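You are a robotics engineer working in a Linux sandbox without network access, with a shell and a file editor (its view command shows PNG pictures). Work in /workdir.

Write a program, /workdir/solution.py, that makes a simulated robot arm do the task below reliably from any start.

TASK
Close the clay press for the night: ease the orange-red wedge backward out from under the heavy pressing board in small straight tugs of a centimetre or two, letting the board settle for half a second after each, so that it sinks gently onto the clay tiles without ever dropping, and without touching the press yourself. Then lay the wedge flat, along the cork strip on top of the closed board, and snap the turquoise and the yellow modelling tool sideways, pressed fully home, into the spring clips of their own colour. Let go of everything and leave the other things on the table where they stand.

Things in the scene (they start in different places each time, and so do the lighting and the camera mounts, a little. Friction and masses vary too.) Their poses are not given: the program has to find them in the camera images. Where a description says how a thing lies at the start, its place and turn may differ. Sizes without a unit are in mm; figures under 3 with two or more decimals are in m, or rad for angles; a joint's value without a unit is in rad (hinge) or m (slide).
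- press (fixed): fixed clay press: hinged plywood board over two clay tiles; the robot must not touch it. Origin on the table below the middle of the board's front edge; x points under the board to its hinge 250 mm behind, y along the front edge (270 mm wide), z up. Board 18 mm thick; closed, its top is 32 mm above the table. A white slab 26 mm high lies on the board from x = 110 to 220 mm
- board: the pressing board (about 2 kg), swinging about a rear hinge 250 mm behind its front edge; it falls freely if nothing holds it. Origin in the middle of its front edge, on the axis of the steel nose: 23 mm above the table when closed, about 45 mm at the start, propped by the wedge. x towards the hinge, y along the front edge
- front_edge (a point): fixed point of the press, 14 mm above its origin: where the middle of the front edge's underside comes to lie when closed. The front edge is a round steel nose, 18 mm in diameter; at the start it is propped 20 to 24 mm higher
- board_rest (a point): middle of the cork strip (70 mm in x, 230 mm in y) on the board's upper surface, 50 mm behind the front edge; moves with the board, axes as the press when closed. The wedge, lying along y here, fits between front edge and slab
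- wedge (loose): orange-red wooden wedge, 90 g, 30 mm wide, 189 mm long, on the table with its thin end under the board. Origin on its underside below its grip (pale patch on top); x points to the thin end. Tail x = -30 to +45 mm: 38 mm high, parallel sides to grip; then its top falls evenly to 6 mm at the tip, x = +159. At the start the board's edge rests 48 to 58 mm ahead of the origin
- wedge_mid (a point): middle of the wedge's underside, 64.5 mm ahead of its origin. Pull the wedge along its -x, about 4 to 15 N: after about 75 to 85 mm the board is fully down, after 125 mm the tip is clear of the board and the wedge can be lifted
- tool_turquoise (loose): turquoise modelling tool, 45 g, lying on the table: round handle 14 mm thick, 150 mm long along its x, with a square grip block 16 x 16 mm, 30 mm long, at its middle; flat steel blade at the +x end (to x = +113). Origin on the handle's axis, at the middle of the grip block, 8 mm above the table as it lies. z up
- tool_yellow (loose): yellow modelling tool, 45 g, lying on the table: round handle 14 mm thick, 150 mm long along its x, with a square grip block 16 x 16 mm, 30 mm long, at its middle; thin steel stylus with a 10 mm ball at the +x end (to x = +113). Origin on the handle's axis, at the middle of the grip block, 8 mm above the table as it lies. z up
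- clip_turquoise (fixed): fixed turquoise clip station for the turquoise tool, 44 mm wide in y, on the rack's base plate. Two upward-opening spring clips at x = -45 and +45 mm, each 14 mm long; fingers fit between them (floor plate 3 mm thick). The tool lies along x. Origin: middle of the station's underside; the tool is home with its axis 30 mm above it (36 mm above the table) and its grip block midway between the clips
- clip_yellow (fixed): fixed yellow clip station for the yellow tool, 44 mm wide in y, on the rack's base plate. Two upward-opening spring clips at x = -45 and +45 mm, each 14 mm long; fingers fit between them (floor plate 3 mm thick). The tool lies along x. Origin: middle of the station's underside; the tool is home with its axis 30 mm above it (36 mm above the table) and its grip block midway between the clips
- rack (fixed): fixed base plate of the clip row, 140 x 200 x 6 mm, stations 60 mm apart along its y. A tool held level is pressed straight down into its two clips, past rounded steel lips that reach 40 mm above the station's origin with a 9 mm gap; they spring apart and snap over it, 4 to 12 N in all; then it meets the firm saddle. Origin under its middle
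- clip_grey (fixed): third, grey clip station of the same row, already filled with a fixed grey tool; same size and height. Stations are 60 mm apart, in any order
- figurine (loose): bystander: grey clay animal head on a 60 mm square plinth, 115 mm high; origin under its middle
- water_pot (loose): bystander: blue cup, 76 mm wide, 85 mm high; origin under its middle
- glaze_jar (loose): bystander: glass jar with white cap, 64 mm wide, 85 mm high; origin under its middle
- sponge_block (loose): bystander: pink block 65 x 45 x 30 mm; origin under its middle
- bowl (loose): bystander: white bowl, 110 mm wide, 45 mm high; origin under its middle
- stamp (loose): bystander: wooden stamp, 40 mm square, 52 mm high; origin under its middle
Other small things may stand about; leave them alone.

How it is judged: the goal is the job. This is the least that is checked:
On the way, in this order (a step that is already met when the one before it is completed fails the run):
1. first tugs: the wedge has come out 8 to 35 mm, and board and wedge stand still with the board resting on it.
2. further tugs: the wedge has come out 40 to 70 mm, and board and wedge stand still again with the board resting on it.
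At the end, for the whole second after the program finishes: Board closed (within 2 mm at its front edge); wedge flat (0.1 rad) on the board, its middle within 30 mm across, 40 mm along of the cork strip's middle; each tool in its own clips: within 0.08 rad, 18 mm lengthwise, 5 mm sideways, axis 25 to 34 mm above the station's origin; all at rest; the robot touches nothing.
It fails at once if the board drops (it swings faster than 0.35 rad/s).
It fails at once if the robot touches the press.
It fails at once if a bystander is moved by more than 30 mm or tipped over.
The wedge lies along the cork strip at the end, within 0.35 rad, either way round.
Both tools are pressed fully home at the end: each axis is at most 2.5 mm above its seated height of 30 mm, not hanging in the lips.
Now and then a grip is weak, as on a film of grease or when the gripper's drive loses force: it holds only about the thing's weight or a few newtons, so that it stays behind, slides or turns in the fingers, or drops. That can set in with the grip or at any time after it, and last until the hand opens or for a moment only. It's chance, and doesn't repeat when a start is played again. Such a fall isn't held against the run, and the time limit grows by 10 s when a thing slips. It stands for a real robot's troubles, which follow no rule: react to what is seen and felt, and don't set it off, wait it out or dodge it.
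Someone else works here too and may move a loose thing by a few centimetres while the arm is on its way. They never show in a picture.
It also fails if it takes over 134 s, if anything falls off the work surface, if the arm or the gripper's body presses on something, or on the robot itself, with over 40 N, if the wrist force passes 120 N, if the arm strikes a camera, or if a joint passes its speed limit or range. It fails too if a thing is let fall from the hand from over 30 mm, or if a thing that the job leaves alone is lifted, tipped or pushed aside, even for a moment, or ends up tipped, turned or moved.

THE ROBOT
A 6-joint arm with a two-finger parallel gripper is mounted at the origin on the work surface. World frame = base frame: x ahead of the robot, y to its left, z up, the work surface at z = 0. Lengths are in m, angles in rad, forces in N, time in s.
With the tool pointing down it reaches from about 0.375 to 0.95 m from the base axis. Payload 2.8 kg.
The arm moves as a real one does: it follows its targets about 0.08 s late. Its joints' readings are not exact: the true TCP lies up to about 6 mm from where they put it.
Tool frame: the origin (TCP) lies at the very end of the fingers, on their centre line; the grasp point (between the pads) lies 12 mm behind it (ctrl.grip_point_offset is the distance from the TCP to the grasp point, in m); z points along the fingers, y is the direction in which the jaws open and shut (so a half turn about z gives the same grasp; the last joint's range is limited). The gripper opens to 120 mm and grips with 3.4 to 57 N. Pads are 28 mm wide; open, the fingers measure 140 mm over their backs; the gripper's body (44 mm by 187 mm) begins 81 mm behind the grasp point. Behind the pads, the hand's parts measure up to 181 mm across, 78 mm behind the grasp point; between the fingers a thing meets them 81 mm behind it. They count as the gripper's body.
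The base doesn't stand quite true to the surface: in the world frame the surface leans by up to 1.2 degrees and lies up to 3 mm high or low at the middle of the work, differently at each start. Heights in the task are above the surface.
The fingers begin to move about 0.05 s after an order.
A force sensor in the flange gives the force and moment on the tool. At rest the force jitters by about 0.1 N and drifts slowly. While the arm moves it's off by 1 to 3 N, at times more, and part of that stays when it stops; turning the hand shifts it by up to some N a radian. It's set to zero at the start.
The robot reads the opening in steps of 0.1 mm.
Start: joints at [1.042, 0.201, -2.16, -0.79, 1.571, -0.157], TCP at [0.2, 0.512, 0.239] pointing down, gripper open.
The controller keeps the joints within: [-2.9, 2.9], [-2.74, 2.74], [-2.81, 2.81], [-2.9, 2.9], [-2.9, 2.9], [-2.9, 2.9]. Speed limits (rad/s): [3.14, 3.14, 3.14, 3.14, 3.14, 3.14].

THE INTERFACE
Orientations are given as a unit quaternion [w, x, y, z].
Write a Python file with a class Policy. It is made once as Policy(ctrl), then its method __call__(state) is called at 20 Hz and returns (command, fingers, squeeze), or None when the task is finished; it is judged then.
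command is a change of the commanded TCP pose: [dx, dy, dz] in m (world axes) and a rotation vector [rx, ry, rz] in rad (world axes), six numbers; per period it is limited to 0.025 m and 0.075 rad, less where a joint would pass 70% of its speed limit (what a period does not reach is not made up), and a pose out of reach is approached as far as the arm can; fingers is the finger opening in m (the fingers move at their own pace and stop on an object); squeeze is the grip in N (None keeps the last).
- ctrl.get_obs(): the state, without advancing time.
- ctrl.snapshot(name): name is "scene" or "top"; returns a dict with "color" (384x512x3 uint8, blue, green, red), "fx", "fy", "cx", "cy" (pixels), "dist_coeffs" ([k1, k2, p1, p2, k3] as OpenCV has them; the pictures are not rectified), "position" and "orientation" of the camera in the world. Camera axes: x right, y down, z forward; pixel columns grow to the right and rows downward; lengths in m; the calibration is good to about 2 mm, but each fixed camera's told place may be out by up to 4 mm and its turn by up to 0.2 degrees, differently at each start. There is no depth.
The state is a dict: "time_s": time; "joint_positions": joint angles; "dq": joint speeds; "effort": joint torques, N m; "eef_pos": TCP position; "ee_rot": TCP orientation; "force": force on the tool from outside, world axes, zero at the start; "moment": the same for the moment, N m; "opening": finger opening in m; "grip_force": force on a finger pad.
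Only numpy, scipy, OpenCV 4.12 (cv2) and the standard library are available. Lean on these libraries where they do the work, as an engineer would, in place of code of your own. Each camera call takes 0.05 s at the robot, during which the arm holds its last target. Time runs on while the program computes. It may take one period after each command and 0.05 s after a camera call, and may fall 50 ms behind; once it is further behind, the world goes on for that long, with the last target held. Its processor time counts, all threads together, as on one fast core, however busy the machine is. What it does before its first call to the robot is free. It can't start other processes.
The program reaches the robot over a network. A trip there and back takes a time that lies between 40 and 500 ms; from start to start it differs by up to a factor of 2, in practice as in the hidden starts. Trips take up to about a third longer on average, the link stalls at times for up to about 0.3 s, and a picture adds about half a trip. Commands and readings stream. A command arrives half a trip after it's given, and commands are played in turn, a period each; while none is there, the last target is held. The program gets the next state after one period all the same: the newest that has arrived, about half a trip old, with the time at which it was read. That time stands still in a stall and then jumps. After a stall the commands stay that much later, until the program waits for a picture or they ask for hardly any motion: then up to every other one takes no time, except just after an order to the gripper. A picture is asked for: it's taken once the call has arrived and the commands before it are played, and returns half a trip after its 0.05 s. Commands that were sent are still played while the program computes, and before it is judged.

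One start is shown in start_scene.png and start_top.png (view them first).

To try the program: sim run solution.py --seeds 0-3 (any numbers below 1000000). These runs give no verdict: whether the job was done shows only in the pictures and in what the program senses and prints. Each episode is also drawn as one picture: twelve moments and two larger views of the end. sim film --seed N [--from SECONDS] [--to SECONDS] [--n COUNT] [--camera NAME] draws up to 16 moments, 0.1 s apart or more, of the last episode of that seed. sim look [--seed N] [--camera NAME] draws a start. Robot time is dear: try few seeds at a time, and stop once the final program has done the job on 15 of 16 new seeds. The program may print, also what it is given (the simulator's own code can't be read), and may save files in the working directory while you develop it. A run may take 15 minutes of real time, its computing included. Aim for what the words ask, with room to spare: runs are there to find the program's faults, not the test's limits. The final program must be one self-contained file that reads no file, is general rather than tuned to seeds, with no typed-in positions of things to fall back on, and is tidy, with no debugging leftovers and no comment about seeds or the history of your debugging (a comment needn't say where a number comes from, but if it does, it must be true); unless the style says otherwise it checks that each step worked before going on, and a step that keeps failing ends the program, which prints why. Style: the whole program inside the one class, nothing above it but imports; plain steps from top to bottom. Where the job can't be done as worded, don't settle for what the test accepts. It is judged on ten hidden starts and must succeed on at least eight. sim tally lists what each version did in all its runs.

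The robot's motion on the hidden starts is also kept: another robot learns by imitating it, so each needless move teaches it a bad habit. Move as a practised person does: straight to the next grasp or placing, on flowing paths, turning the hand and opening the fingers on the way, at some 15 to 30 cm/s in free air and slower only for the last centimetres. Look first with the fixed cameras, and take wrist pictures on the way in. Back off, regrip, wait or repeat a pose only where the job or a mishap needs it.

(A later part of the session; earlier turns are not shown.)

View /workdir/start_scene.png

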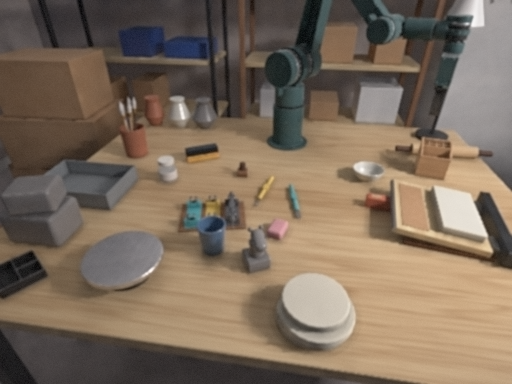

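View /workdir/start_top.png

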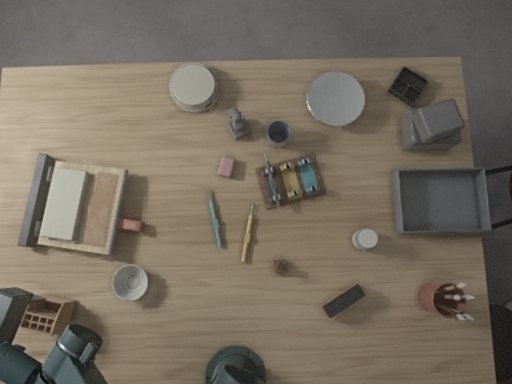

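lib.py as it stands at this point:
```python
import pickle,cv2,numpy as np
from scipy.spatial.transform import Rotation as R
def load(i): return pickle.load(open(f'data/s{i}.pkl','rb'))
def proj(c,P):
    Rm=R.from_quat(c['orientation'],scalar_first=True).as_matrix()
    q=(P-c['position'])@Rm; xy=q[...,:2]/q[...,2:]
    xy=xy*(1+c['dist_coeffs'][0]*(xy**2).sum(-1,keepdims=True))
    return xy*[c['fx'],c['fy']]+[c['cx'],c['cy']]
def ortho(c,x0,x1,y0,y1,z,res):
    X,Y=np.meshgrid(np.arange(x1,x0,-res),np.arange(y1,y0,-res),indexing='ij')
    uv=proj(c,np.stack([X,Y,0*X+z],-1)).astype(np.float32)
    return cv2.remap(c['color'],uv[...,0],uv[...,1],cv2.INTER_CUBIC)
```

```bash
cd /workdir; cat > probe.py <<'E'
import numpy as np, pickle
from scipy.spatial.transform import Rotation as R
class Policy:
    def __init__(s, ctrl):
        s.c=ctrl; s.g=s.run(); s.log=[]; s.pics=[]; s.f=.05
    def __call__(s, st):
        s.st=st
        r=next(s.g,None)
        s.log.append((dict(st),s.p.copy(),s.r.as_quat()))
        if r is None: pickle.dump((s.log,s.pics),open('data/probe.pkl','wb'))
        return r
    def step(s,p,r):
        c=np.r_[p-s.p,(r*s.r.inv()).as_rotvec()]; s.p=np.array(p); s.r=r
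        return c,s.f,30
    def move(s,p,yaw,T):
        p0,r0=s.p.copy(),s.r; r1=R.from_euler('xz',[np.pi,yaw]); w=(r1*r0.inv()).as_rotvec(); n=int(T*20)
        for i in range(1,n+1):
            u=i/n; u=u*u*(3-2*u)
            yield s.step(p0+(np.array(p)-p0)*u,R.from_rotvec(w*u)*r0)
    def wait(s,T):
        for i in range(int(T*20)): yield s.step(s.p,s.r)
    def pic(s):
        s.pics.append({'top':s.c.snapshot('top'),'scene':s.c.snapshot('scene'),'st':s.c.get_obs()})
    def touch(s):
        f0=s.st['force'][2]
        while s.st['force'][2]-f0<5 and s.p[2]>-.02: yield s.step(s.p-[0,0,.0005],s.r)
        yield from s.wait(.8)
    def run(s):
        s.p=s.st['eef_pos'].copy(); s.r=R.from_quat(s.st['ee_rot'],scalar_first=True)
        s.pic()
        yield from s.move([.584,.194,.14],1.55,2.5)
        yield from s.move([.584,.194,.075],1.55,.7); yield from s.wait(1); s.pic()
        yield from s.move([.422,.086,.06],.07,1.6); yield from s.wait(1); s.pic()
        yield from s.move([.422,.086,.02],.07,.6); yield from s.wait(.5)
        yield from s.touch(); s.pic()
        yield from s.move(s.p+[0,0,.008],.07,.3); s.f=0; yield from s.wait(1.2); s.pic()
        yield from s.move([.422,.086,.1],.07,.8)
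        yield from s.move([.545,-.31,.1],-.07,2)
        yield from s.move([.545,-.31,.07],-.07,.5); yield from s.wait(1); s.pic()
        f0=s.st['force'][2]
        while s.st['force'][2]-f0<18 and s.p[2]>.01: yield s.step(s.p-[0,0,.0005],s.r)
        yield from s.wait(.8); s.pic(); s.f=.035; yield from s.wait(.8)
        yield from s.move([.545,-.31,.12],-.07,.8); yield from s.wait(.5); s.pic()
E
sim run probe.py --seeds 1; python3 -c "import matplotlib; print('mpl')"; python3 -c "
from lib import *
np.set_printoptions(precision=1,suppress=True,linewidth=200)
L,P=pickle.load(open('data/probe.pkl','rb'))
for i,(s,p,q) in enumerate(L):
  if i%2==0: print(i,'%.2f'%s['time_s'],p*1e3,(s['eef_pos']-p)*1e3,(R.from_quat(s['ee_rot'],scalar_first=True)*R.from_quat(q).inv()).as_rotvec()*1e3,s['force'],s['moment']*100,'%.1f %.1f'%(s['opening']*1e3,s['grip_force']))
rows=[]
for d in P[1:]:
  r=[]
  for n in ('top','scene'):
    uv=proj(d[n],d['st']['eef_pos']); im=cv2.resize(cv2.getRectSubPix(d[n]['color'],(120,120),tuple(uv)),None,fx=4,fy=4,interpolation=cv2.INTER_CUBIC); cv2.circle(im,(240,240),2,(0,0,255),-1); r.append(im)
  rows.append(np.hstack(r))
rows.append(rows[0]*0)
cv2.imwrite('pics/a.png',np.vstack([np.hstack(rows[i:i+2]) for i in range(0,8,2)]))
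"
```

View /workdir/pics/a.png

```text
seed 1: ran (33.27 s)
  peaks (forces smoothed over 0.04 s; joint_speed as a share of its limit): {'wrist_N': 63.66, 'joint_speed': 0.38}
seed 1 drawn, picture: /workdir/pics/film_13_1.png
1 run
0 0.00 [199.3 510.6 234.7] [-0.5  0.4  0.1] [-0.   0.  -0.4] [0. 0. 0.] [0.6 0.4 0.2] 120.1 0.0
2 0.84 [202.9 507.7 233.8] [-4.   3.3  1. ] [ 0.   0.  -3.6] [0.  0.1 0.2] [0.8 1.  0. ] 120.1 0.0
4 0.94 [209.6 502.1 232.2] [-10.8   8.9   2.7] [-0.2  0.1 -9.8] [-0.2  0.4 -0. ] [0.6 0.4 1. ] 120.1 0.0
6 1.01 [219.4 494.1 229.8] [-20.5  16.9   5.1] [ -0.4   0.2 -18.7] [-0.3  0.1  0. ] [0.4 0.5 0.1] 120.1 0.0
8 1.14 [231.8 483.8 226.7] [-32.1  26.8   8.2] [ -0.5   0.7 -25.5] [-1.5  0.6 -0.6] [2.3 8.3 0.7] 95.8 0.0
10 1.23 [246.6 471.7 223.1] [-42.1  38.3  12.8] [  3.9  -1.7 -35.7] [-1.3  1.3  0.4] [7.7 5.1 1.4] 72.7 0.0
12 1.33 [263.4 457.8 218.9] [-50.1  45.6  16.4] [  7.2  -3.8 -44.2] [0.4 0.5 1.1] [3.1 3.4 0.4] 52.8 0.0
14 1.44 [282.1 442.5 214.3] [-57.3  50.4  17.8] [  6.   -3.1 -51.6] [ 1.2  1.1 -0.8] [0.9 3.5 0.4] 50.2 0.0
16 1.52 [302.2 426.  209.4] [-66.2  58.   20.3] [  6.3  -3.3 -60.2] [0.2 0.9 0.5] [ 2.7  2.3 -0.1] 50.0 0.0
18 1.61 [323.4 408.4 204.1] [-74.8  65.2  22.5] [  6.1  -3.2 -68.3] [-1.   2.9 -1.1] [1.8 2.6 0.1] 50.0 0.0
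20 1.73 [345.6 390.2 198.7] [-75.4  65.9  23.6] [  7.4  -4.3 -69.1] [-0.3  1.6 -0.4] [1.9 3.2 1.6] 50.0 0.0
22 1.82 [368.4 371.5 193.1] [-80.3  70.5  27. ] [ 10.1  -6.9 -74.1] [0.3 1.7 1.5] [ 0.1  2.6 -0.3] 50.0 0.0
24 1.93 [391.4 352.5 187.4] [-80.6  71.7  29. ] [ 12.4  -9.8 -75.1] [ 1.8  1.6 -0.4] [ 0.3  1.6 -0.6] 50.0 0.0
26 2.04 [414.5 333.5 181.7] [-80.7  71.3  28.8] [  9.9 -10.3 -78.5] [ 1.3 -0.3  0.1] [-15.2 -15.5  -0.2] 50.0 0.0
28 2.11 [437.3 314.8 176.1] [-91.8  80.6  31.6] [ 11.5  -9.2 -84.1] [-1.8  2.5  0.2] [ 9.6 15.9  0.3] 50.0 0.0
30 2.19 [459.4 296.5 170.7] [-94.8  83.4  32.6] [ 10.5 -10.5 -88.2] [ 1.9  3.  -0.7] [ 1.1  2.  -0.2] 50.0 0.0
32 2.33 [480.7 279.  165.4] [-85.8  72.2  27.5] [  6.8  -6.1 -78.6] [0.9 1.1 0.8] [ 2.1  1.6 -0.4] 50.0 0.0
34 2.42 [500.8 262.5 160.5] [-86.6  70.3  25.4] [  4.   -1.8 -77.8] [ 0.2  0.3 -0.2] [-0.3  2.3 -0.6] 50.0 0.0
36 2.54 [519.4 247.1 155.9] [-78.3  64.1  24. ] [  4.9  -2.8 -70.9] [0.5 2.  0.4] [ 0.6  0.1 -0.2] 50.0 0.0
38 2.64 [536.3 233.3 151.7] [-73.2  59.9  22.6] [  4.9  -2.1 -66.4] [1.7 1.5 0.9] [-0.6  0.4 -0.2] 50.0 0.0
40 2.74 [551.1 221.1 148.1] [-66.9  54.8  21. ] [  4.9  -1.8 -60.8] [0.5 0.5 1.9] [-0.3 -0.  -0.6] 50.0 0.0
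42 2.84 [563.5 210.9 145.1] [-59.6  48.7  19.1] [  5.1  -1.4 -54.3] [1.5 0.9 0.4] [ 0.2 -1.2 -0.5] 50.0 0.0
44 2.92 [573.2 202.9 142.7] [-55.5  45.3  18.1] [  5.1  -1.1 -50.7] [ 0.3  0.6 -0.3] [-1.8 -0.2 -0.8] 50.0 0.0
46 3.03 [580.  197.3 141. ] [-42.4  34.8  15.1] [  5.7  -2.1 -39.5] [ 2.3  1.2 -0.3] [-1.7 -2.9 -0.8] 50.0 0.0
48 3.14 [583.5 194.4 140.1] [-30.9  26.1  12.8] [  6.9  -4.3 -28.8] [1.  2.3 0.4] [ 2.8  1.2 -0.5] 50.0 0.0
50 3.23 [584.  194.  139.1] [-19.5  17.2  11.7] [  7.3  -7.1 -19.6] [ 1.9  1.8 -1.2] [-2.2 -1.2 -1.6] 50.0 0.0
52 3.34 [584.  194.  132.3] [-8.4  9.1 15.9] [  8.8  -8.  -10.1] [ 0.6  1.5 -0.5] [-2.  -2.1 -0.7] 50.0 0.0
54 3.42 [584. 194. 121.] [-3.2  4.6 24.8] [ 8.9 -5.2 -4.9] [2.1 2.2 0.1] [-2.2 -1.8 -0.7] 50.0 0.0
56 3.52 [584.  194.  107.5] [ 0.4  1.7 36.9] [ 9.1 -3.8 -1.5] [ 1.4  1.9 -0.3] [-1.9 -2.7 -1.4] 50.0 0.0
58 3.64 [584. 194.  94.] [ 0.7  1.6 48.5] [ 9.4 -1.4  0.2] [2.1 1.7 0.2] [ 2.2 -0.5 -1.9] 50.0 0.0
60 3.73 [584.  194.   82.7] [ 0.8  1.5 53. ] [8.9 0.9 0.1] [ 1.3  1.9 -0.2] [-1.2  3.8 -1.4] 50.0 0.0
62 3.83 [584.  194.   75.9] [ 3.3  2.  50. ] [10.  -4.7  0.2] [1.1 1.7 0.3] [ 0.9 -0.8 -0.6] 50.0 0.0
64 3.92 [584. 194.  75.] [ 3.9  2.  38.4] [10.  -4.6  0.1] [ 0.8  1.6 -0.4] [ 1.1 -1.7 -2.1] 50.0 0.0
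66 4.03 [584. 194.  75.] [ 3.3  1.9 22.9] [ 9.6 -2.5  0.1] [ 1.   2.7 -0.7] [-0.   1.5 -0.9] 50.0 0.0
68 4.12 [584. 194.  75.] [ 2.9  1.8 12.1] [ 9.5 -1.9  0.1] [1.2 1.  0. ] [ 0.3 -0.  -1.8] 50.0 0.0
70 4.23 [584. 194.  75.] [1.5 1.6 4. ] [9.1 0.4 0.1] [ 1.5  1.  -0.9] [ 0.5  2.3 -2.2] 50.0 0.0
72 4.33 [584. 194.  75.] [1.6 1.6 3.5] [ 9.4 -1.7  0.1] [0.8 1.6 0.5] [-0.2  1.7 -0.4] 50.0 0.0
74 4.42 [584. 194.  75.] [1.6 1.6 3.6] [ 9.5 -2.2  0.1] [0.9 0.8 0.1] [-1.7  1.2 -0.6] 50.0 0.0
76 4.53 [584. 194.  75.] [1.1 1.6 3.3] [ 9.4 -1.5  0.2] [ 1.4  1.5 -0.1] [ 0.2  0.4 -1.5] 50.0 0.0
78 4.63 [584. 194.  75.] [0.9 1.5 3.1] [ 9.3 -0.9  0.2] [ 1.3  1.5 -0.1] [-0.7  2.2 -2.3] 50.0 0.0
80 4.72 [584. 194.  75.] [0.8 1.6 3.1] [ 9.9 -0.7  0.1] [1.1 1.4 0. ] [ 0.2  0.9 -1.1] 50.0 0.0
82 4.83 [584. 194.  75.] [0.7 1.6 3. ] [ 9.8 -0.6  0.1] [1.2 1.8 0. ] [ 0.8  0.2 -0.4] 50.0 0.0
84 4.92 [583.5 193.7  75. ] [1.1 1.9 3. ] [ 9.8 -0.5  4.4] [1.1 1.6 0.2] [ 0.8  1.  -0.6] 50.0 0.0
86 5.83 [580.  191.3  74.6] [4.6 4.3 3.3] [ 9.8 -0.6 36.7] [1.2 1.1 0.6] [ 0.2  0.4 -0.6] 50.0 0.0
88 5.92 [573.4 186.9  74. ] [11.2  8.7  3.9] [ 9.8 -0.9 97.2] [1.  1.5 0.2] [ 0.3  1.  -1.8] 50.0 0.0
90 6.03 [564.1 180.8  73.2] [20.4 14.8  4.8] [  9.7  -1.3 181.6] [1.  1.4 0. ] [ 0.7  0.4 -0.7] 50.0 0.0
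92 6.12 [552.8 173.2  72.1] [31.7 22.   6.3] [  9.8  -3.4 281.9] [1.4 2.1 0. ] [ 0.8 -1.7 -0.5] 50.0 0.0
94 6.22 [539.7 164.5  70.9] [41.3 28.2  7.7] [  9.7  -5.3 364.3] [1.4 2.9 0.5] [ 2.5 -1.5 -1.2] 50.0 0.0
96 6.33 [525.5 155.   69.6] [48.8 33.2  8.4] [  9.5  -6.  433.1] [ 0.9  1.4 -0.7] [ 1.6 -0.3 -0.5] 50.0 0.0
98 6.43 [510.6 145.1  68.2] [53.6 36.5  8.9] [  9.2  -7.3 476.9] [2.  2.2 0.4] [ 1.8 -0.6 -0.2] 50.0 0.0
100 6.54 [495.4 134.9  66.8] [56.3 38.3  9.3] [  8.9  -8.6 500.6] [ 0.5  1.8 -0.1] [ 0.1 -0.1  0. ] 50.0 0.0
102 6.63 [480.5 125.   65.4] [59.2 40.3  9.7] [  8.6  -9.9 526.5] [0.7 0.  0.2] [0.1 0.9 0.2] 50.0 0.0
104 6.73 [466.3 115.5  64.1] [59.2 40.5  9.8] [  8.3 -11.1 526. ] [-1.1 -2.   1.3] [0.5 1.5 1.5] 50.0 0.0
106 6.82 [453.2 106.8  62.9] [60.2 41.4  9.7] [  7.8 -10.3 542.7] [-2.2 -0.5 -2.8] [-7.4 10.9  2.4] 50.0 0.0
108 6.92 [441.9  99.2  61.8] [58.1 39.6 10.3] [  7.5 -14.5 508. ] [-2.7  0.3  0.2] [-1.4 -1.2  0.8] 50.0 0.0
110 7.04 [432.6  93.1  61. ] [49.6 34.1  9.2] [  6.5 -13.6 434.7] [-1.7  0.  -0.4] [-0.8  4.   0.4] 50.0 0.0
112 7.14 [426.   88.7  60.4] [42.3 29.1  8.6] [  5.6 -14.  366.1] [-3.5  0.7  0.2] [-1.8  5.2  0.3] 50.0 0.0
114 7.24 [422.5  86.3  60. ] [33.2 22.7  8.2] [  4.8 -15.  280.3] [-4.6 -1.3 -1.3] [-1.5  7.1 -0.7] 50.0 0.0
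116 7.33 [422.  86.  60.] [24.1 16.1  8.6] [  4.3 -17.8 189.6] [-5.1 -0.8  0.4] [-1.2  6.4 -0.6] 50.0 0.0
118 7.43 [422.  86.  60.] [15.9  9.9  9.4] [  3.9 -21.8 104.7] [-4.9 -0.2  0.3] [-2.2  8.7 -0.9] 50.0 0.0
120 7.54 [422.  86.  60.] [9. 5. 9.] [  3.8 -22.4  39.3] [-6.1 -0.3 -0. ] [-1.5  9.4 -0.9] 50.0 0.0
122 7.63 [422.  86.  60.] [5.7 2.6 8.6] [  3.  -22.2   9.5] [-5.2 -0.4  0.1] [-2.8  8.1 -2.1] 50.0 0.0
124 7.69 [422.  86.  60.] [4.5 2.  7.7] [  2.3 -20.2   2.8] [-5.3 -0.5 -0. ] [-1.3  6.8 -1.7] 50.0 0.0
126 7.83 [422.  86.  60.] [3.  1.7 5.8] [  0.9 -15.7   0.2] [-5.5  0.1  0.6] [-0.   4.7 -2. ] 50.0 0.0
128 7.94 [422.  86.  60.] [2.1 1.5 4.8] [  0.2 -13.   -0.1] [-4.8 -0.5  0.6] [-0.1  4.2 -2.6] 50.0 0.0
130 8.03 [422.  86.  60.] [1.7 1.5 4.3] [ -0.1 -11.6  -0.3] [-4.9 -0.4  0.5] [-0.3  3.8 -2.4] 50.0 0.0
132 8.13 [422.  86.  60.] [1.4 1.4 4. ] [ -0.4 -10.8  -0.4] [-4.9 -0.1  0.6] [ 0.4  2.9 -2.4] 50.0 0.0
134 8.22 [422.  86.  60.] [1.2 1.4 3.9] [ -0.6 -10.4  -0.4] [-5.1 -0.2  0.8] [ 0.1  3.5 -1.4] 50.0 0.0
136 8.30 [422.   86.   59.2] [1.1 1.3 4.6] [ -0.7 -10.2  -0.4] [-5.1 -0.1  0.8] [-0.1  3.9 -2.6] 50.0 0.0
138 9.28 [422.   86.   53.8] [ 1.   1.3 10. ] [-0.9 -9.9 -0.6] [-5.2 -0.   0.6] [-0.3  3.9 -1.8] 50.0 0.0
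140 9.38 [422.  86.  45.] [ 1.   1.3 18.8] [-0.9 -9.9 -0.6] [-5.2 -0.6  0.8] [ 0.2  4.  -2. ] 50.0 0.0
142 9.49 [422.  86.  35.] [ 1.   1.3 28.6] [ -0.9 -10.   -0.5] [-5.3  0.1  0.8] [-0.5  3.4 -2.8] 50.0 0.0
144 9.59 [422.   86.   26.3] [ 1.1  1.3 35.5] [ -0.9 -11.5  -0.4] [-5.2  0.5  1.7] [-0.1  1.3 -2.1] 50.0 0.0
146 9.70 [422.   86.   20.8] [-1.   1.3 32.6] [-0.9 -7.3 -0.5] [-4.8 -0.   1.2] [-0.1  2.4 -1.4] 50.0 0.0
148 9.80 [422.  86.  20.] [-3.6  1.3 22.8] [-0.9 -1.8 -0.5] [-6.  -0.8  1.5] [ 0.8  6.5 -2.9] 50.0 0.0
150 9.90 [422.  86.  20.] [-3.7  1.3 12.9] [-0.9 -0.9 -0.6] [-5.7 -0.1 -0.1] [ 0.6  2.7 -1.9] 50.0 0.0
152 9.97 [422.  86.  20.] [-3.9  1.2  6.7] [-0.9  0.2 -0.6] [-5.7 -0.1 -0.6] [-0.   4.6 -3.1] 50.0 0.0
154 10.05 [422.  86.  20.] [-3.7  1.2  2.7] [-0.9  0.4 -0.6] [-4.6  0.2  0.4] [ 1.1  4.9 -1.3] 50.0 0.0
156 10.17 [422.  86.  20.] [-1.3  1.3  2.7] [-0.9 -5.2 -0.5] [-5.1 -0.   1.4] [ 0.7  2.  -2.8] 50.0 0.0
158 10.28 [422.   86.   19.5] [-0.5  1.3  3.3] [-0.9 -6.7 -0.5] [-4.8 -0.5  0.1] [ 0.9  4.5 -2.4] 50.0 0.0
160 10.39 [422.   86.   18.5] [-0.1  1.3  4.4] [-0.9 -7.3 -0.5] [-5.3 -0.2 -0. ] [ 0.2  4.8 -2.4] 50.0 0.0
162 10.50 [422.   86.   17.5] [0.2 1.3 5.4] [-0.9 -7.7 -0.6] [-5.1 -0.1  0.3] [-0.1  4.4 -1.6] 50.0 0.0
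164 10.59 [422.   86.   16.5] [0.3 1.3 6.5] [-0.9 -8.  -0.6] [-5.3 -0.   0. ] [-0.1  4.6 -1.9] 50.0 0.0
166 10.69 [422.   86.   15.5] [1.2 1.3 8. ] [ -0.9 -10.7  -0.6] [-5.6 -0.5 -0.2] [ 0.4  5.1 -2.4] 50.0 0.0
168 10.77 [422.   86.   14.5] [2.1 1.3 9.2] [ -0.8 -13.6  -0.5] [-5.2 -0.3  0.2] [ 1.   2.8 -1.9] 50.0 0.0
170 10.88 [422.   86.   13.5] [1.6 1.3 8.4] [ -0.9 -12.   -0.5] [-4.7 -0.2  0.2] [ 0.7  4.1 -1.2] 50.0 0.0
172 10.97 [422.   86.   12.5] [1.4 1.3 8.2] [ -0.9 -11.1  -0.5] [-5.2  0.2  0.4] [ 0.4  3.9 -2.3] 50.0 0.0
174 11.09 [422.   86.   11.5] [1.2 1.3 7.6] [ -0.9 -10.4  -0.5] [-5.4 -0.2  0.1] [ 0.9  4.3 -1.4] 50.0 0.0
176 11.19 [422.   86.   10.5] [1.1 1.3 7.5] [ -0.9 -10.1  -0.6] [-5.3  0.1  0.5] [ 0.3  3.1 -3.2] 50.0 0.0
178 11.28 [422.   86.    9.5] [1.  1.3 7.6] [ -0.9 -10.   -0.6] [-5.5 -0.2  0.1] [-0.5  4.6 -2.6] 50.0 0.0
180 11.39 [422.   86.    8.5] [1.1 1.3 7.8] [ -0.9 -10.1  -0.5] [-4.7 -0.3  0.2] [ 0.7  3.6 -2.8] 50.0 0.0
182 11.47 [422.   86.    7.5] [1.  1.3 7.9] [-0.9 -9.9 -0.5] [-5.  -0.7  0.1] [ 0.5  3.5 -2.9] 50.0 0.0
184 11.57 [422.   86.    6.5] [1.  1.3 8. ] [-0.9 -9.8 -0.6] [-5.1 -0.4 -0.1] [-0.3  3.9 -2.3] 50.0 0.0
186 11.68 [422.   86.    5.5] [1.  1.3 7.8] [-0.9 -9.8 -0.6] [-5.4 -0.8 -0.1] [-0.2  5.6 -2.8] 50.0 0.0
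188 11.80 [422.   86.    4.5] [1.  1.3 7.6] [-0.9 -9.8 -0.6] [-5.5 -0.3 -0.1] [ 0.5  5.5 -2.2] 50.0 0.0
190 11.90 [422.   86.    3.5] [1.  1.3 7.6] [-0.9 -9.8 -0.6] [-5.4 -0.2  0.4] [-0.1  3.9 -2.7] 50.0 0.0
192 12.00 [422.   86.    2.5] [1.  1.3 7.6] [-0.9 -9.8 -0.6] [-4.9 -1.  -0.1] [-0.1  4.6 -2. ] 50.0 0.0
194 12.05 [422.   86.    1.5] [1.  1.3 8.1] [-0.9 -9.8 -0.6] [-5.1 -0.7  0.4] [ 0.6  3.5 -2.2] 50.0 0.0
196 12.18 [422.   86.    0.5] [1.  1.3 7.8] [-0.9 -9.8 -0.5] [-5.3 -0.4  0.3] [ 0.5  4.8 -1.9] 50.0 0.0
198 12.28 [422.   86.   -0.5] [1.  1.3 7.9] [-0.9 -9.8 -0.6] [-5.4 -0.2  0.3] [-0.1  4.2 -2.1] 50.0 0.0
200 12.39 [422.   86.   -1.5] [1.  1.5 7.7] [-0.9 -9.8 -0.1] [-5.1 -0.6  0.3] [ 0.2  4.7 -2.6] 50.0 0.0
202 12.47 [422.   86.   -2.5] [0.9 1.6 7.9] [-0.9 -9.8  0.2] [-5.6 -0.2  0.9] [-0.1  2.6 -2.5] 50.0 0.0
204 12.60 [422.   86.   -3.5] [0.9 1.6 7.6] [-0.9 -9.8  0.2] [-5.6  0.1  1.2] [ 0.2  3.1 -2.4] 50.0 0.0
206 12.67 [422.   86.   -4.5] [0.9 1.6 8. ] [-0.9 -9.8  0.3] [-5.6  0.3  1.3] [ 1.2  3.1 -0.8] 50.0 0.0
208 12.80 [422.   86.   -5.5] [0.9 1.6 7.6] [-0.9 -9.8  0.3] [-5.6  0.1  0.7] [ 0.4  3.8 -1.9] 50.0 0.0
210 12.90 [422.   86.   -6.5] [0.9 1.6 7.6] [-0.9 -9.8  0.3] [-4.8  0.3  0.4] [-0.1  4.2 -1.9] 50.0 0.0
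212 12.99 [422.   86.   -7.5] [1.  1.6 7.7] [ -0.8 -10.    0.4] [-5.9 -0.8  3.1] [ 2.1 30.   1.2] 50.0 1.5
214 13.05 [422.   86.   -7.5] [1.  1.6 7.7] [ -0.9 -11.3   0.8] [-9.8 -1.3 10.4] [  1.8 109.    7.1] 50.0 4.9
216 13.18 [422.   86.   -7.5] [1.  1.6 7.6] [ -1.  -14.2   0.9] [-15.5  -2.   23.5] [  1.1 241.1   9.2] 50.0 11.4
218 13.30 [422.   86.   -7.5] [1.1 1.6 7.6] [ -1.  -17.1   1.1] [-21.6  -2.2  37.3] [  0.3 376.5  11.6] 50.0 18.1
220 13.39 [422.   86.   -7.5] [1.1 1.6 7.5] [ -1.1 -19.    1.1] [-25.2  -2.8  45.7] [ -0.9 461.3  10.8] 50.0 22.4
222 13.47 [422.   86.   -7.5] [1.1 1.6 7.5] [ -1.1 -19.3   1.2] [-25.9  -3.   46.3] [ -1.  473.8  11. ] 50.0 22.6
224 13.60 [422.   86.   -7.5] [1.1 1.6 7.5] [ -1.1 -19.3   1.1] [-25.7  -2.9  46.4] [ -1.  474.1  11. ] 50.0 22.6
226 13.68 [422.   86.   -7.5] [1.1 1.6 7.5] [ -1.1 -19.3   1.2] [-25.9  -3.1  46.3] [ -1.3 474.   11.6] 50.0 22.6
228 13.79 [422.   86.   -7.5] [1.1 1.6 7.5] [ -1.1 -19.3   1.2] [-25.6  -2.8  46. ] [ -0.9 474.7  11.1] 50.0 22.6
230 14.72 [422.   86.   -5.4] [1.1 1.6 5.5] [ -1.1 -19.3   1.2] [-25.9  -3.1  46.2] [ -1.6 474.5  11.8] 50.0 22.6
232 14.81 [422.   86.   -1.6] [1.1 1.6 1.6] [ -1.1 -19.3   1.2] [-25.7  -3.1  46. ] [ -1.1 473.4  11.5] 50.0 22.6
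234 14.93 [422.   86.    0.5] [ 1.1  1.6 -0.5] [ -1.1 -19.3   1.2] [-25.9  -2.8  46.3] [ -1.3 474.2  12.4] 50.0 22.6
236 15.03 [422.   86.    0.5] [ 1.1  1.6 -0.5] [ -1.1 -19.3   1.2] [-25.7  -3.2  46.1] [ -0.6 474.   11.4] 50.0 22.6
238 15.13 [422.   86.    0.5] [ 1.1  1.6 -0.4] [ -1.  -16.8   1.1] [-19.3  -2.4  25.8] [ -0.9 320.9  10.9] 50.0 12.3
240 15.22 [422.   86.    0.5] [1.8 1.7 0.3] [ -0.8 -12.8   0.3] [-5.8 -0.  -1.3] [ 2.1  5.1 -1.8] 50.0 0.0
242 15.32 [422.   86.    0.5] [2.9 1.7 2.4] [ -0.7 -14.3   0.4] [-5.3  0.2 -0.7] [ 3.7  4.7 -2.1] 47.9 0.0
244 15.43 [422.   86.    0.5] [2.9 1.6 2.8] [ -0.9 -13.4   0.4] [-5.2 -0.2  0.3] [-1.6  6.6 -1.1] 25.8 0.2
246 15.52 [422.   86.    0.5] [3.  1.7 3.2] [ -0.7 -13.3   0.2] [-5.1  0.1 -0.7] [ 2.   4.  -2.3] 15.8 29.9
248 15.59 [422.   86.    0.5] [2.2 1.6 3.3] [ -0.9 -12.1   0.2] [-5.8 -0.3 -1. ] [ 0.5  7.2 -2.5] 15.8 29.9
250 15.73 [422.   86.    0.5] [1.5 1.6 3.6] [ -0.9 -11.    0.2] [-5.5  0.1 -1. ] [-0.2  6.4 -2.1] 15.8 29.9
252 15.83 [422.   86.    0.5] [1.3 1.6 3.7] [ -0.9 -10.7   0.2] [-5.7 -0.1 -0.8] [ 0.7  6.6 -2.5] 15.8 29.9
254 15.93 [422.   86.    0.5] [1.2 1.6 3.7] [ -0.9 -10.4   0.2] [-6.  -0.  -0.8] [ 0.5  6.1 -1.6] 15.8 29.9
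256 16.02 [422.   86.    0.5] [1.1 1.6 3.7] [ -0.9 -10.2   0.2] [-6.  -0.1 -0.6] [ 0.3  6.2 -2. ] 15.8 29.9
258 16.13 [422.   86.    0.5] [1.  1.6 3.7] [ -0.9 -10.    0.2] [-6.2 -0.2 -0.8] [-0.5  6.2 -3.2] 15.8 29.9
260 17.04 [422.   86.    4.8] [ 0.9  1.6 -0.6] [-0.9 -9.8  0.2] [-6.2 -0.6 -0.8] [ 0.3  5.6 -2.8] 15.8 29.9
262 17.15 [422.  86.  16.] [  0.9   1.6 -11.9] [-0.9 -9.8  0.2] [-5.8 -0.3 -0.7] [ 0.9  5.3 -2.3] 15.8 29.9
264 17.21 [422.  86.  32.] [  0.9   1.6 -27.8] [-0.9 -9.8  0.2] [-6.2 -0.1 -0.5] [ 1.4  6.1 -2.8] 15.8 29.9
266 17.34 [422.   86.   50.2] [  0.7   1.6 -45.4] [-0.9 -8.7  0.1] [-5.5 -0.6 -1.9] [ 0.6  4.3 -2.2] 15.8 29.9
268 17.40 [422.   86.   68.5] [ -0.2   1.5 -61.7] [-0.9 -5.9  0.1] [-5.5 -0.8 -2.2] [-0.1  7.6 -2.2] 15.8 29.9
270 17.54 [422.   86.   84.5] [ -0.2   1.6 -61.3] [-0.9 -6.1  0.1] [-5.3  1.  -0.9] [-0.5  5.6 -2.5] 15.8 29.9
272 17.64 [422.   86.   95.7] [ -0.1   1.6 -55.6] [-0.9 -7.   0.1] [-6.2 -0.2 -1.3] [ 0.3  4.9 -2.1] 15.8 29.9
274 17.74 [422.  86. 100.] [  0.1   1.6 -41. ] [-0.9 -8.2  0.2] [-5.7  1.9 -0.7] [ 0.3  4.7 -0.9] 15.8 29.9
276 17.83 [422.9  83.1 100. ] [  0.3   4.7 -25.2] [ -0.5 -12.6   1.4] [-4.2  1.3  0.2] [ 7.6 -4.2 -1.2] 15.8 29.9
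278 17.95 [425.4  74.9 100. ] [-3.2 12.8 -8.7] [ -0.9 -10.8   4.2] [-5.3  0.1 -0.9] [ 1.   5.5 -2.6] 15.8 29.9
280 18.02 [429.5  61.9 100. ] [-7.  25.9 -0.8] [ -0.7 -12.7   9. ] [-5.5  0.5  0.2] [ 4.2  5.  -1.4] 15.8 29.9
282 18.15 [434.8  44.8 100. ] [-12.8  42.8   4.8] [ -1.  -12.   14.9] [-4.9 -0.3  0.2] [ 0.2  4.  -2.2] 15.8 29.9
284 18.24 [441.2  24.1 100. ] [-19.9  61.    3.8] [-0.9 -7.6 21.7] [-5.3  0.5  0.2] [ 3.6 10.  -1.5] 15.8 29.9
286 18.33 [448.6   0.5 100. ] [-26.2  78.3   3.6] [-0.8 -6.4 28.8] [-5.6  1.1 -0.7] [ 7.3 14.3 -2. ] 15.8 29.9
288 18.45 [456.7 -25.6 100. ] [-27.6  88.9   4.8] [ -1.4 -10.4  31.7] [-5.9  1.   0.3] [ 4.2  2.5 -2.2] 15.8 29.9
290 18.52 [465.3 -53.4 100. ] [-32.6 105.5   4.9] [ -1.8 -10.7  37.1] [-5.6  1.   0.7] [ 5.2  4.9 -1.3] 15.8 29.9
292 18.62 [474.3 -82.4 100. ] [-35.2 113.    4.6] [-2.2 -9.8 39.4] [-6.1 -0.2 -0.8] [ 4.1  6.6 -1.8] 15.8 29.9
294 18.75 [ 483.5 -112.   100. ] [-35.4 113.3   4.6] [-2.8 -9.4 39.2] [-5.8  0.3  1.3] [ 3.8  6.  -1. ] 15.8 29.9
296 18.84 [ 492.7 -141.6  100. ] [-37.3 119.    4.5] [-3.3 -9.  41. ] [-6.1  1.2  0.1] [ 3.2  5.2 -3.2] 15.8 29.9
298 18.95 [ 501.7 -170.6  100. ] [-37.  117.9   4.4] [-3.8 -8.5 40.4] [-5.   0.5 -1. ] [ 1.1  5.5 -2.4] 15.8 29.9
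300 19.02 [ 510.3 -198.4  100. ] [-39.  124.1   4.4] [-4.  -8.1 42.4] [-6.1  0.8 -0.3] [ 2.   6.  -2.4] 15.8 29.9
302 19.14 [ 518.4 -224.5  100. ] [-36.6 115.7   4.3] [-4.4 -7.5 39.2] [-6.  -1.2 -1.2] [ 0.4  4.6 -2.5] 15.8 29.9
304 19.25 [ 525.8 -248.1  100. ] [-34.1 107.3   4.1] [-4.6 -6.9 36. ] [-4.2  0.1  0.1] [ 0.8  5.8 -1.4] 15.8 29.9
306 19.33 [ 532.2 -268.8  100. ] [-33.2 103.8   4. ] [-4.7 -6.4 34.6] [-5.8 -0.5 -0.1] [ 0.   4.1 -2.5] 15.8 29.9
308 19.44 [ 537.5 -285.9  100. ] [-29.3  90.7   3.9] [-4.7 -5.8 29.8] [-5.3 -0.6 -0.1] [-1.7  4.3 -3.7] 15.8 29.9
310 19.55 [ 541.6 -298.9  100. ] [-24.7  75.5   3.7] [-4.7 -5.3 24.3] [-5.5 -0.1 -0.7] [-1.5  3.9 -1.8] 15.8 29.9
312 19.65 [ 544.1 -307.1  100. ] [-20.1  60.2   3.5] [-4.6 -4.8 18.8] [-7.  -0.3  0.4] [-1.9  2.8 -2.6] 15.8 29.9
314 19.74 [ 545. -310.  100.] [-15.2  44.2   3.3] [-4.5 -4.5 13. ] [-6.1 -1.  -0.2] [-2.1  4.1 -2.8] 15.8 29.9
316 19.85 [ 545.  -310.    96.9] [-9.6 25.6  6.2] [-4.4 -4.1  6.3] [-5.7 -0.3 -0.9] [-3.   4.1 -3.3] 15.8 29.9
318 19.95 [ 545.  -310.    89.4] [-5.5 12.8 13.5] [-3.9 -4.3  2. ] [-6.1  0.1 -0.5] [-4.   5.2 -2.8] 15.8 29.9
320 20.02 [ 545.  -310.    80.6] [-2.6  6.2 22.6] [-3.3 -5.9  0.1] [-6.3  0.1 -0.8] [-3.1  1.8 -2.8] 15.8 29.9
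322 20.14 [ 545.  -310.    73.1] [-0.3  1.8 30.2] [-3.2 -7.7 -0.9] [-6.2  0.5 -0.1] [-2.4  4.5 -1.6] 15.8 29.9
324 20.25 [ 545. -310.   70.] [-0.7  2.5 29.4] [ 0.8 -4.1 -0.2] [-5.5  0.8 -0.1] [ 3.1  5.2 -3.4] 15.8 29.9
326 20.33 [ 545. -310.   70.] [-0.8  2.7 22.7] [ 1.5 -3.5 -0.2] [-6.   0.4 -0.6] [ 1.8  5.6 -3. ] 15.8 29.9
328 20.41 [ 545. -310.   70.] [-0.4  2.4 16.4] [ 0.5 -5.1 -0.2] [-6.1  0.3 -0.2] [-0.7  3.3 -2.4] 15.8 29.9
330 20.50 [ 545. -310.   70.] [-0.8  2.8  7.9] [ 1.6 -4.1 -0.1] [-5.9  0.6 -0.8] [ 2.9  6.3 -4.1] 15.8 29.9
332 20.64 [ 545. -310.   70.] [-0.1  2.2  2.1] [ 0.3 -5.8 -0.1] [-6.1 -0.1 -0.5] [ 1.3  4.6 -3.6] 15.8 29.9
334 20.74 [ 545. -310.   70.] [0.8 1.5 3.1] [-1.9 -8.7 -0.1] [-6.2 -0.1  0.6] [-1.   2.7 -3.4] 15.8 29.9
336 20.85 [ 545. -310.   70.] [0.7 1.6 2.9] [-1.6 -8.3 -0.1] [-6.5 -0.1 -0.4] [ 1.6  6.1 -3.4] 15.8 29.9
338 20.94 [ 545. -310.   70.] [0.8 1.5 3.1] [-1.9 -8.7 -0.1] [-6.2 -0.  -0.4] [ 0.2  5.4 -3.2] 15.8 29.9
340 21.05 [ 545. -310.   70.] [0.8 1.5 3.1] [-1.8 -8.6 -0.1] [-6.  -0.1 -0.2] [ 0.3  4.6 -4. ] 15.8 29.9
342 21.15 [ 545. -310.   70.] [0.8 1.7 3. ] [-1.2 -8.8 -0. ] [-6.1 -0.3 -0.9] [ 0.6  5.9 -4.2] 15.8 29.9
344 21.21 [ 545. -310.   70.] [0.9 1.6 3. ] [-1.3 -8.9 -0.1] [-5.9 -0.3 -0.4] [ 0.9  5.7 -4.7] 15.8 29.9
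346 22.18 [ 545. -310.   69.] [1.1 1.5 4.2] [-1.9 -9.7 -0. ] [-6.1  0.2 -0.5] [ 1.1  4.7 -3.2] 15.8 29.9
348 22.24 [ 545. -310.   68.] [1.1 1.5 5.2] [-2.  -9.8 -0. ] [-5.9  0.1 -0.2] [ 1.1  5.  -3.8] 15.8 29.9
350 22.37 [ 545. -310.   67.] [1.1 1.5 6.2] [-1.9 -9.7 -0. ] [-6.   0.3 -0.2] [ 1.8  5.3 -3.2] 15.8 29.9
352 22.45 [ 545. -310.   66.] [1.1 1.5 7.3] [-2.  -9.9 -0. ] [-6.   0.  -0.4] [ 0.6  4.5 -3.2] 15.8 29.9
354 22.57 [ 545. -310.   65.] [1.7 1.  8.9] [ -3.7 -12.1  -0.1] [-6.1  0.9  0.2] [ 0.5  5.  -2.6] 15.8 29.9
356 22.65 [ 545. -310.   64.] [ 1.9  0.9 10.1] [ -4.5 -13.1  -0. ] [-6.6  0.4 -0.2] [ 1.1  5.7 -3. ] 15.8 29.9
358 22.77 [ 545. -310.   63.] [ 2.4  0.5 11.5] [ -6.2 -15.3   0. ] [-5.9  0.4  0.5] [-0.4  5.8 -2.8] 15.8 29.9
360 22.87 [ 545. -310.   62.] [ 1.7  1.  10.1] [ -4.4 -12.9  -0.1] [-5.5  0.6 -0.2] [ 2.2  6.6 -2.5] 15.8 29.9
362 22.96 [ 545. -310.   61.] [1.4 1.2 9.1] [ -3.4 -11.6  -0.1] [-5.8  0.9  0.6] [ 1.   3.7 -1.9] 15.8 29.9
364 23.07 [ 545. -310.   60.] [1.  1.5 8.1] [ -2.4 -10.4  -0. ] [-6.1  1.2  0.1] [ 0.8  4.2 -2.8] 15.8 29.9
366 23.17 [ 545. -310.   59.] [0.9 1.7 7.7] [-2.  -9.8 -0.1] [-5.7  0.2  0. ] [ 0.6  4.8 -2.6] 15.8 29.9
368 23.24 [ 545. -310.   58.] [0.7 1.8 7.8] [-1.7 -9.5 -0. ] [-5.6  0.2  0. ] [ 1.2  4.3 -2.7] 15.8 29.9
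370 23.36 [ 545. -310.   57.] [0.6 1.9 7.4] [-1.5 -9.2 -0. ] [-6.1  0.3  0.2] [ 0.8  4.2 -3.8] 15.8 29.9
372 23.46 [ 545. -310.   56.] [0.5 2.  7.3] [-1.3 -8.8 -0.1] [-5.9  0.5 -0.1] [ 0.8  4.8 -2.6] 15.8 29.9
374 23.57 [ 545. -310.   55.] [0.5 2.  7.4] [-1.4 -9.  -0.1] [-6.2  0.6 -0.1] [ 0.7  4.4 -2.2] 15.8 29.9
376 23.66 [ 545. -310.   54.] [0.5 2.  7.4] [-1.2 -8.8 -0. ] [-6.   0.  -0.2] [ 2.4  5.  -2.3] 15.8 29.9
378 23.76 [ 545. -310.   53.] [1.  1.5 7.9] [ -2.1 -10.   -0.1] [-5.6  0.3  0.1] [-0.3  3.7 -2.3] 15.8 29.9
380 23.86 [ 545. -310.   52.] [0.9 1.6 7.7] [-1.9 -9.7 -0.1] [-6.   0.2 -0.1] [ 0.6  5.  -2.4] 15.8 29.9
382 23.94 [ 545. -310.   51.] [1.  1.6 7.9] [-1.9 -9.7 -0. ] [-5.2  0.4 -0.4] [ 1.1  5.3 -2.7] 15.8 29.9
384 24.07 [ 545. -310.   50.] [1.  1.6 7.7] [-2.  -9.8 -0. ] [-6.   0.3 -0.5] [ 1.4  5.7 -3.5] 15.8 29.9
386 24.16 [ 545. -310.   49.] [1.  1.6 7.8] [-2.  -9.8 -0.1] [-6.4  0.2  0.2] [ 0.2  4.5 -2.9] 15.8 29.9
388 24.26 [ 545. -310.   48.] [1.  1.6 7.8] [-2.  -9.8 -0. ] [-6.1  0.3  0.4] [ 0.6  5.  -3.8] 15.8 29.9
390 24.37 [ 545. -310.   47.] [1.  1.6 7.7] [-2.  -9.8 -0. ] [-5.9  0.5 -0.2] [ 0.9  5.5 -2.4] 15.8 29.9
392 24.47 [ 545. -310.   46.] [1.  1.6 7.7] [-2.  -9.8 -0. ] [-6.2  0.2 -0.1] [ 1.3  5.4 -2.5] 15.8 29.9
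394 24.56 [ 545. -310.   45.] [1.  1.6 7.8] [-2.  -9.8 -0.1] [-6.1  0.5 -0.2] [ 0.7  4.4 -2.8] 15.8 29.9
396 24.67 [ 545. -310.   44.] [1.  1.6 7.7] [-2.  -9.8 -0.1] [-5.7  0.6 -0.1] [ 1.5  4.6 -2.4] 15.8 29.9
398 24.75 [ 545. -310.   43.] [1.  1.6 7.9] [-2.  -9.8 -0.1] [-5.6  0.8 -0.5] [ 0.7  4.9 -2.8] 15.8 29.9
400 24.88 [ 545. -310.   42.] [1.  1.6 7.6] [-2.  -9.8 -0. ] [-5.9 -0.   0.1] [ 0.3  3.3 -3.4] 15.8 29.9
402 24.96 [ 545. -310.   41.] [1.  1.6 7.8] [-2.  -9.8 -0. ] [-5.3  0.5 -0.3] [ 1.4  4.5 -2.8] 15.8 29.9
404 25.06 [ 545. -310.   40.] [1.  1.6 7.8] [-2.  -9.8 -0.1] [-5.9  0.4 -0.4] [ 0.8  4.9 -3.6] 15.8 29.9
406 25.18 [ 545. -310.   39.] [1.  1.6 7.6] [-2.  -9.8 -0.1] [-5.2  0.5  0.5] [ 0.7  3.8 -2.6] 15.8 29.9
408 25.27 [ 545. -310.   38.] [1.  1.6 7.7] [-2.  -9.8 -0. ] [-5.6  0.4  0.4] [ 0.8  4.4 -2.3] 15.8 29.9
410 25.37 [ 545. -310.   37.] [1.1 1.5 7.8] [ -2.1 -10.1  -0. ] [-6.3  0.7  1. ] [ 3.9  5.  -1.2] 15.8 29.9
412 25.47 [ 545. -310.   36.] [1.7 1.1 8.6] [ -3.4 -12.1   0.1] [-6.8  0.8  4. ] [10.6  8.8 -0.5] 15.8 29.9
414 25.57 [ 545. -310.   35.] [2.3 0.5 9.5] [ -5.2 -13.8   0.1] [-7.  1.  7.] [10.  19.9 -0.4] 15.8 29.9
416 25.68 [ 545. -310.   34.] [ 3.  -0.3 10.3] [ -7.5 -15.6  -0. ] [-7.   0.3  9.2] [-1.5 28.2  0.6] 15.8 29.9
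418 25.74 [ 545. -310.   33.] [ 3.3 -0.8 11.2] [ -9.  -16.4  -0.1] [-7.  -0.2 10.4] [-8.  26.7  0.8] 15.8 29.9
420 25.87 [ 545. -310.   32.] [ 3.8 -1.7 11.8] [-11.6 -17.8  -0.3] [-7.2 -0.5 11.3] [-35.2  16.8  -0.4] 15.8 29.9
422 25.97 [ 545. -310.   31.] [ 4.2 -2.3 12.2] [-13.1 -18.6  -0.4] [-6. -2. 11.] [-61.1  -1.7  -1.9] 15.8 29.9
424 26.07 [ 545. -310.   30.] [ 3.7 -2.9 11.9] [-14.2 -17.2  -1.2] [-4.6 -4.8  7.9] [-102.2  -16.3   -7.5] 15.8 29.9
426 26.12 [ 545. -310.   29.] [ 3.1 -3.3 12. ] [-14.5 -15.5  -1.9] [-5.7 -5.1  6. ] [-116.9  -11.9   -8.5] 15.8 29.9
428 26.27 [ 545. -310.   28.] [ 2.  -3.7 10.8] [-15.  -12.5  -2.7] [-5.2 -6.6  4.7] [-143.4   -0.2   -9.1] 15.8 29.9
430 26.34 [ 545. -310.   27.] [ 1.6 -3.7 10.8] [-14.9 -11.6  -3. ] [-5.5 -6.2  4. ] [-145.5    5.2  -10.1] 15.8 29.9
432 26.45 [ 545. -310.   26.] [ 1.3 -3.6 10.4] [-14.3 -10.7  -3.2] [-6.3 -7.   3.1] [-148.4    5.8  -14.7] 15.8 29.9
434 26.55 [ 545. -310.   25.] [ 0.9 -3.4 10. ] [-13.8  -9.6  -3.3] [-6.1 -7.7  1.7] [-154.2    7.   -14.7] 15.8 29.9
436 26.68 [ 545. -310.   24.] [ 0.4 -3.2  9.1] [-13.1  -7.9  -3.3] [-6.1 -8.   0.5] [-164.7    7.9  -11.9] 15.8 29.9
438 26.77 [ 545. -310.   23.] [-0.1 -3.1  8.8] [-12.7  -6.5  -3.3] [-6.2 -8.1 -0.2] [-163.7    9.9   -9.2] 15.8 29.9
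440 26.80 [ 545. -310.   22.] [-0.2 -3.   9.2] [-12.2  -6.1  -3.3] [-6.5 -8.1 -0.9] [-161.1   10.8  -10.2] 15.8 29.9
442 26.96 [ 545. -310.   21.] [-1.  -2.1  7.6] [-9.8 -4.  -3.1] [-6.8 -6.5 -2.4] [-144.6   11.8  -10. ] 15.8 29.9
444 27.07 [ 545. -310.   20.] [-0.9 -2.2  8.1] [-10.6  -4.9  -3. ] [-10.6  -3.9   3.6] [-92.7  80.3  -7.2] 15.8 29.9
446 27.18 [ 545. -310.   19.] [-0.8 -2.2  9. ] [-11.3  -5.5  -2.9] [-13.6  -2.2   8.1] [-49.6 139.5  -6.9] 15.8 29.9
448 27.27 [ 545. -310.   18.] [-0.7 -2.3  9.9] [-12.4  -6.5  -2.9] [-18.6   1.8  16.8] [ 31.7 253.5 -10.4] 15.8 30.0
450 27.38 [ 545. -310.   18.] [-0.6 -2.4  9.7] [-13.5  -7.4  -2.8] [-25.    6.1  26.3] [119.6 376.7 -10.4] 15.8 30.0
452 27.47 [ 545. -310.   18.] [-0.5 -2.4  9.6] [-14.5  -8.3  -3. ] [-30.9  10.1  35.7] [209.5 499.8 -19.6] 15.8 30.0
454 27.57 [ 545. -310.   18.] [-0.5 -2.5  9.5] [-15.6  -9.3  -2.9] [-36.4  14.   44.1] [284.9 609.  -20.9] 15.8 30.1
456 27.68 [ 545. -310.   18.] [-0.2 -2.9  9.4] [-17.5 -10.7  -2.2] [-37.4  15.   49.3] [309.  646.9  -7.2] 15.8 30.1
458 27.77 [ 545. -310.   18.] [-0.1 -3.1  9.4] [-18.6 -11.3  -2.1] [-39.6  16.5  52.6] [325.4 682.5  -8. ] 15.8 30.1
460 27.87 [ 545. -310.   18.] [-0.  -3.1  9.4] [-18.6 -11.3  -2.1] [-39.3  16.3  51.9] [320.6 676.2  -7.5] 15.8 30.1
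462 27.98 [ 545. -310.   18.] [-0.  -3.1  9.4] [-18.6 -11.3  -2.1] [-39.1  16.2  52. ] [320.3 676.   -7.5] 15.8 30.1
464 28.07 [ 545. -310.   18.] [-0.  -3.1  9.4] [-18.6 -11.3  -2.1] [-39.1  16.2  52.1] [320.4 675.3  -7.8] 15.8 30.1
466 28.98 [ 545. -310.   18.] [-0.  -3.1  9.4] [-18.6 -11.4  -2.1] [-38.9  16.1  52.2] [320.6 675.6  -7.3] 15.8 30.1
468 29.08 [ 545. -310.   18.] [-0.  -3.1  9.4] [-18.6 -11.3  -2.1] [-38.8  16.1  52.1] [322.  675.9  -8. ] 15.8 30.1
470 29.18 [ 545. -310.   18.] [-0.  -3.1  9.4] [-18.6 -11.4  -2.1] [-39.2  16.1  52.2] [320.7 677.2  -8.3] 15.8 30.1
472 29.27 [ 545. -310.   18.] [ 1.3 -1.8  5.8] [ -9.9 -12.   -2. ] [-4.3 -2.9  0.1] [-46.9 -27.7  -3. ] 23.7 0.7
474 29.38 [ 545. -310.   18.] [ 1.  -1.1  4.7] [ -8.1 -11.   -1.9] [-6.1  0.1  1.1] [-2.5  3.5 -3.7] 33.9 0.0
476 29.48 [ 545. -310.   18.] [ 0.8 -0.2  4.1] [ -5.7 -10.7  -1.6] [-6.3  0.9 -0.1] [ 4.9  5.7 -2.4] 34.8 0.0
478 29.57 [ 545. -310.   18.] [ 1.  -0.6  4.4] [ -6.  -11.6  -2. ] [-5.6  0.1  0.5] [-0.5  5.8 -2.1] 35.0 0.0
480 29.67 [ 545. -310.   18.] [ 1.2 -0.2  4.4] [ -5.3 -12.   -1.7] [-5.2  0.5  0.3] [ 1.8  4.2 -3.6] 35.0 0.0
482 29.77 [ 545.  -310.    22.4] [ 1.1 -0.1 -0.2] [ -4.7 -11.8  -1.7] [-6.8  0.5  0.1] [ 2.7  5.4 -4.3] 35.0 0.0
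484 29.88 [ 545.  -310.    33.9] [  0.9  -0.  -11.9] [ -4.  -10.9  -1.9] [-6.1 -0.  -0.1] [ 1.1  4.8 -3.7] 35.0 0.0
486 29.98 [ 545.  -310.    50.3] [  0.7   0.1 -28.5] [ -3.4 -10.3  -1.8] [-5.9  0.1 -0.2] [ 0.4  4.8 -2.5] 35.0 0.0
488 30.04 [ 545. -310.   69.] [  0.7   0.2 -47.3] [-3.1 -9.8 -1.8] [-5.8  0.1  0.4] [-0.3  4.4 -4.1] 35.0 0.0
490 30.18 [ 545.  -310.    87.7] [ -1.    1.4 -63.4] [ 3.3 -2.1 -2.1] [-7.5  1.2 -2.7] [ 3.  13.5 -2.8] 35.0 0.0
492 30.27 [ 545.  -310.   104.1] [  1.8  -0.4 -65.5] [-1.6 -9.1 -1.8] [-5.2 -0.2  0.2] [-0.5  4.  -3.2] 35.0 0.0
494 30.38 [ 545.  -310.   115.6] [  2.9  -1.1 -59.1] [ -3.7 -12.3  -1.6] [-4.   0.3  0.6] [-1.  -4.2 -3.1] 35.0 0.0
496 30.48 [ 545. -310.  120.] [  1.8  -0.4 -46.6] [-1.7 -9.4 -1.7] [-5.   0.3  0. ] [ 3.2  6.  -3.1] 35.0 0.0
498 30.57 [ 545. -310.  120.] [  2.6  -1.2 -26.7] [ -4.  -12.1  -1.9] [-4.3 -0.5 -0.3] [-1.   5.4 -2.6] 35.0 0.0
500 30.68 [ 545. -310.  120.] [ 2.3 -0.8 -9.5] [ -4.  -12.3  -1.7] [-5.6  0.8  0.6] [ 1.7  4.8 -2.3] 35.0 0.0
502 30.77 [ 545. -310.  120.] [ 1.8 -0.4 -0.5] [ -3.7 -11.9  -1.6] [-7.5  0.6  0.1] [ 1.8  5.1 -2.9] 35.0 0.0
504 30.88 [ 545. -310.  120.] [1.8 0.5 4. ] [ -3.4 -11.6  -0.7] [-5.6  0.1  1. ] [ 0.9  3.7 -3.7] 35.0 0.0
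506 30.98 [ 545. -310.  120.] [1.1 1.1 3.1] [-1.6 -9.1 -0.5] [-5.7  0.1 -0.5] [ 2.3  6.1 -2.6] 35.0 0.0
Traceback (most recent call last):
  File "<string>", line 1, in <module>
    import matplotlib; print('mpl')
    ^^^^^^^^^^^^^^^^^
ModuleNotFoundError: No module named 'matplotlib'
```

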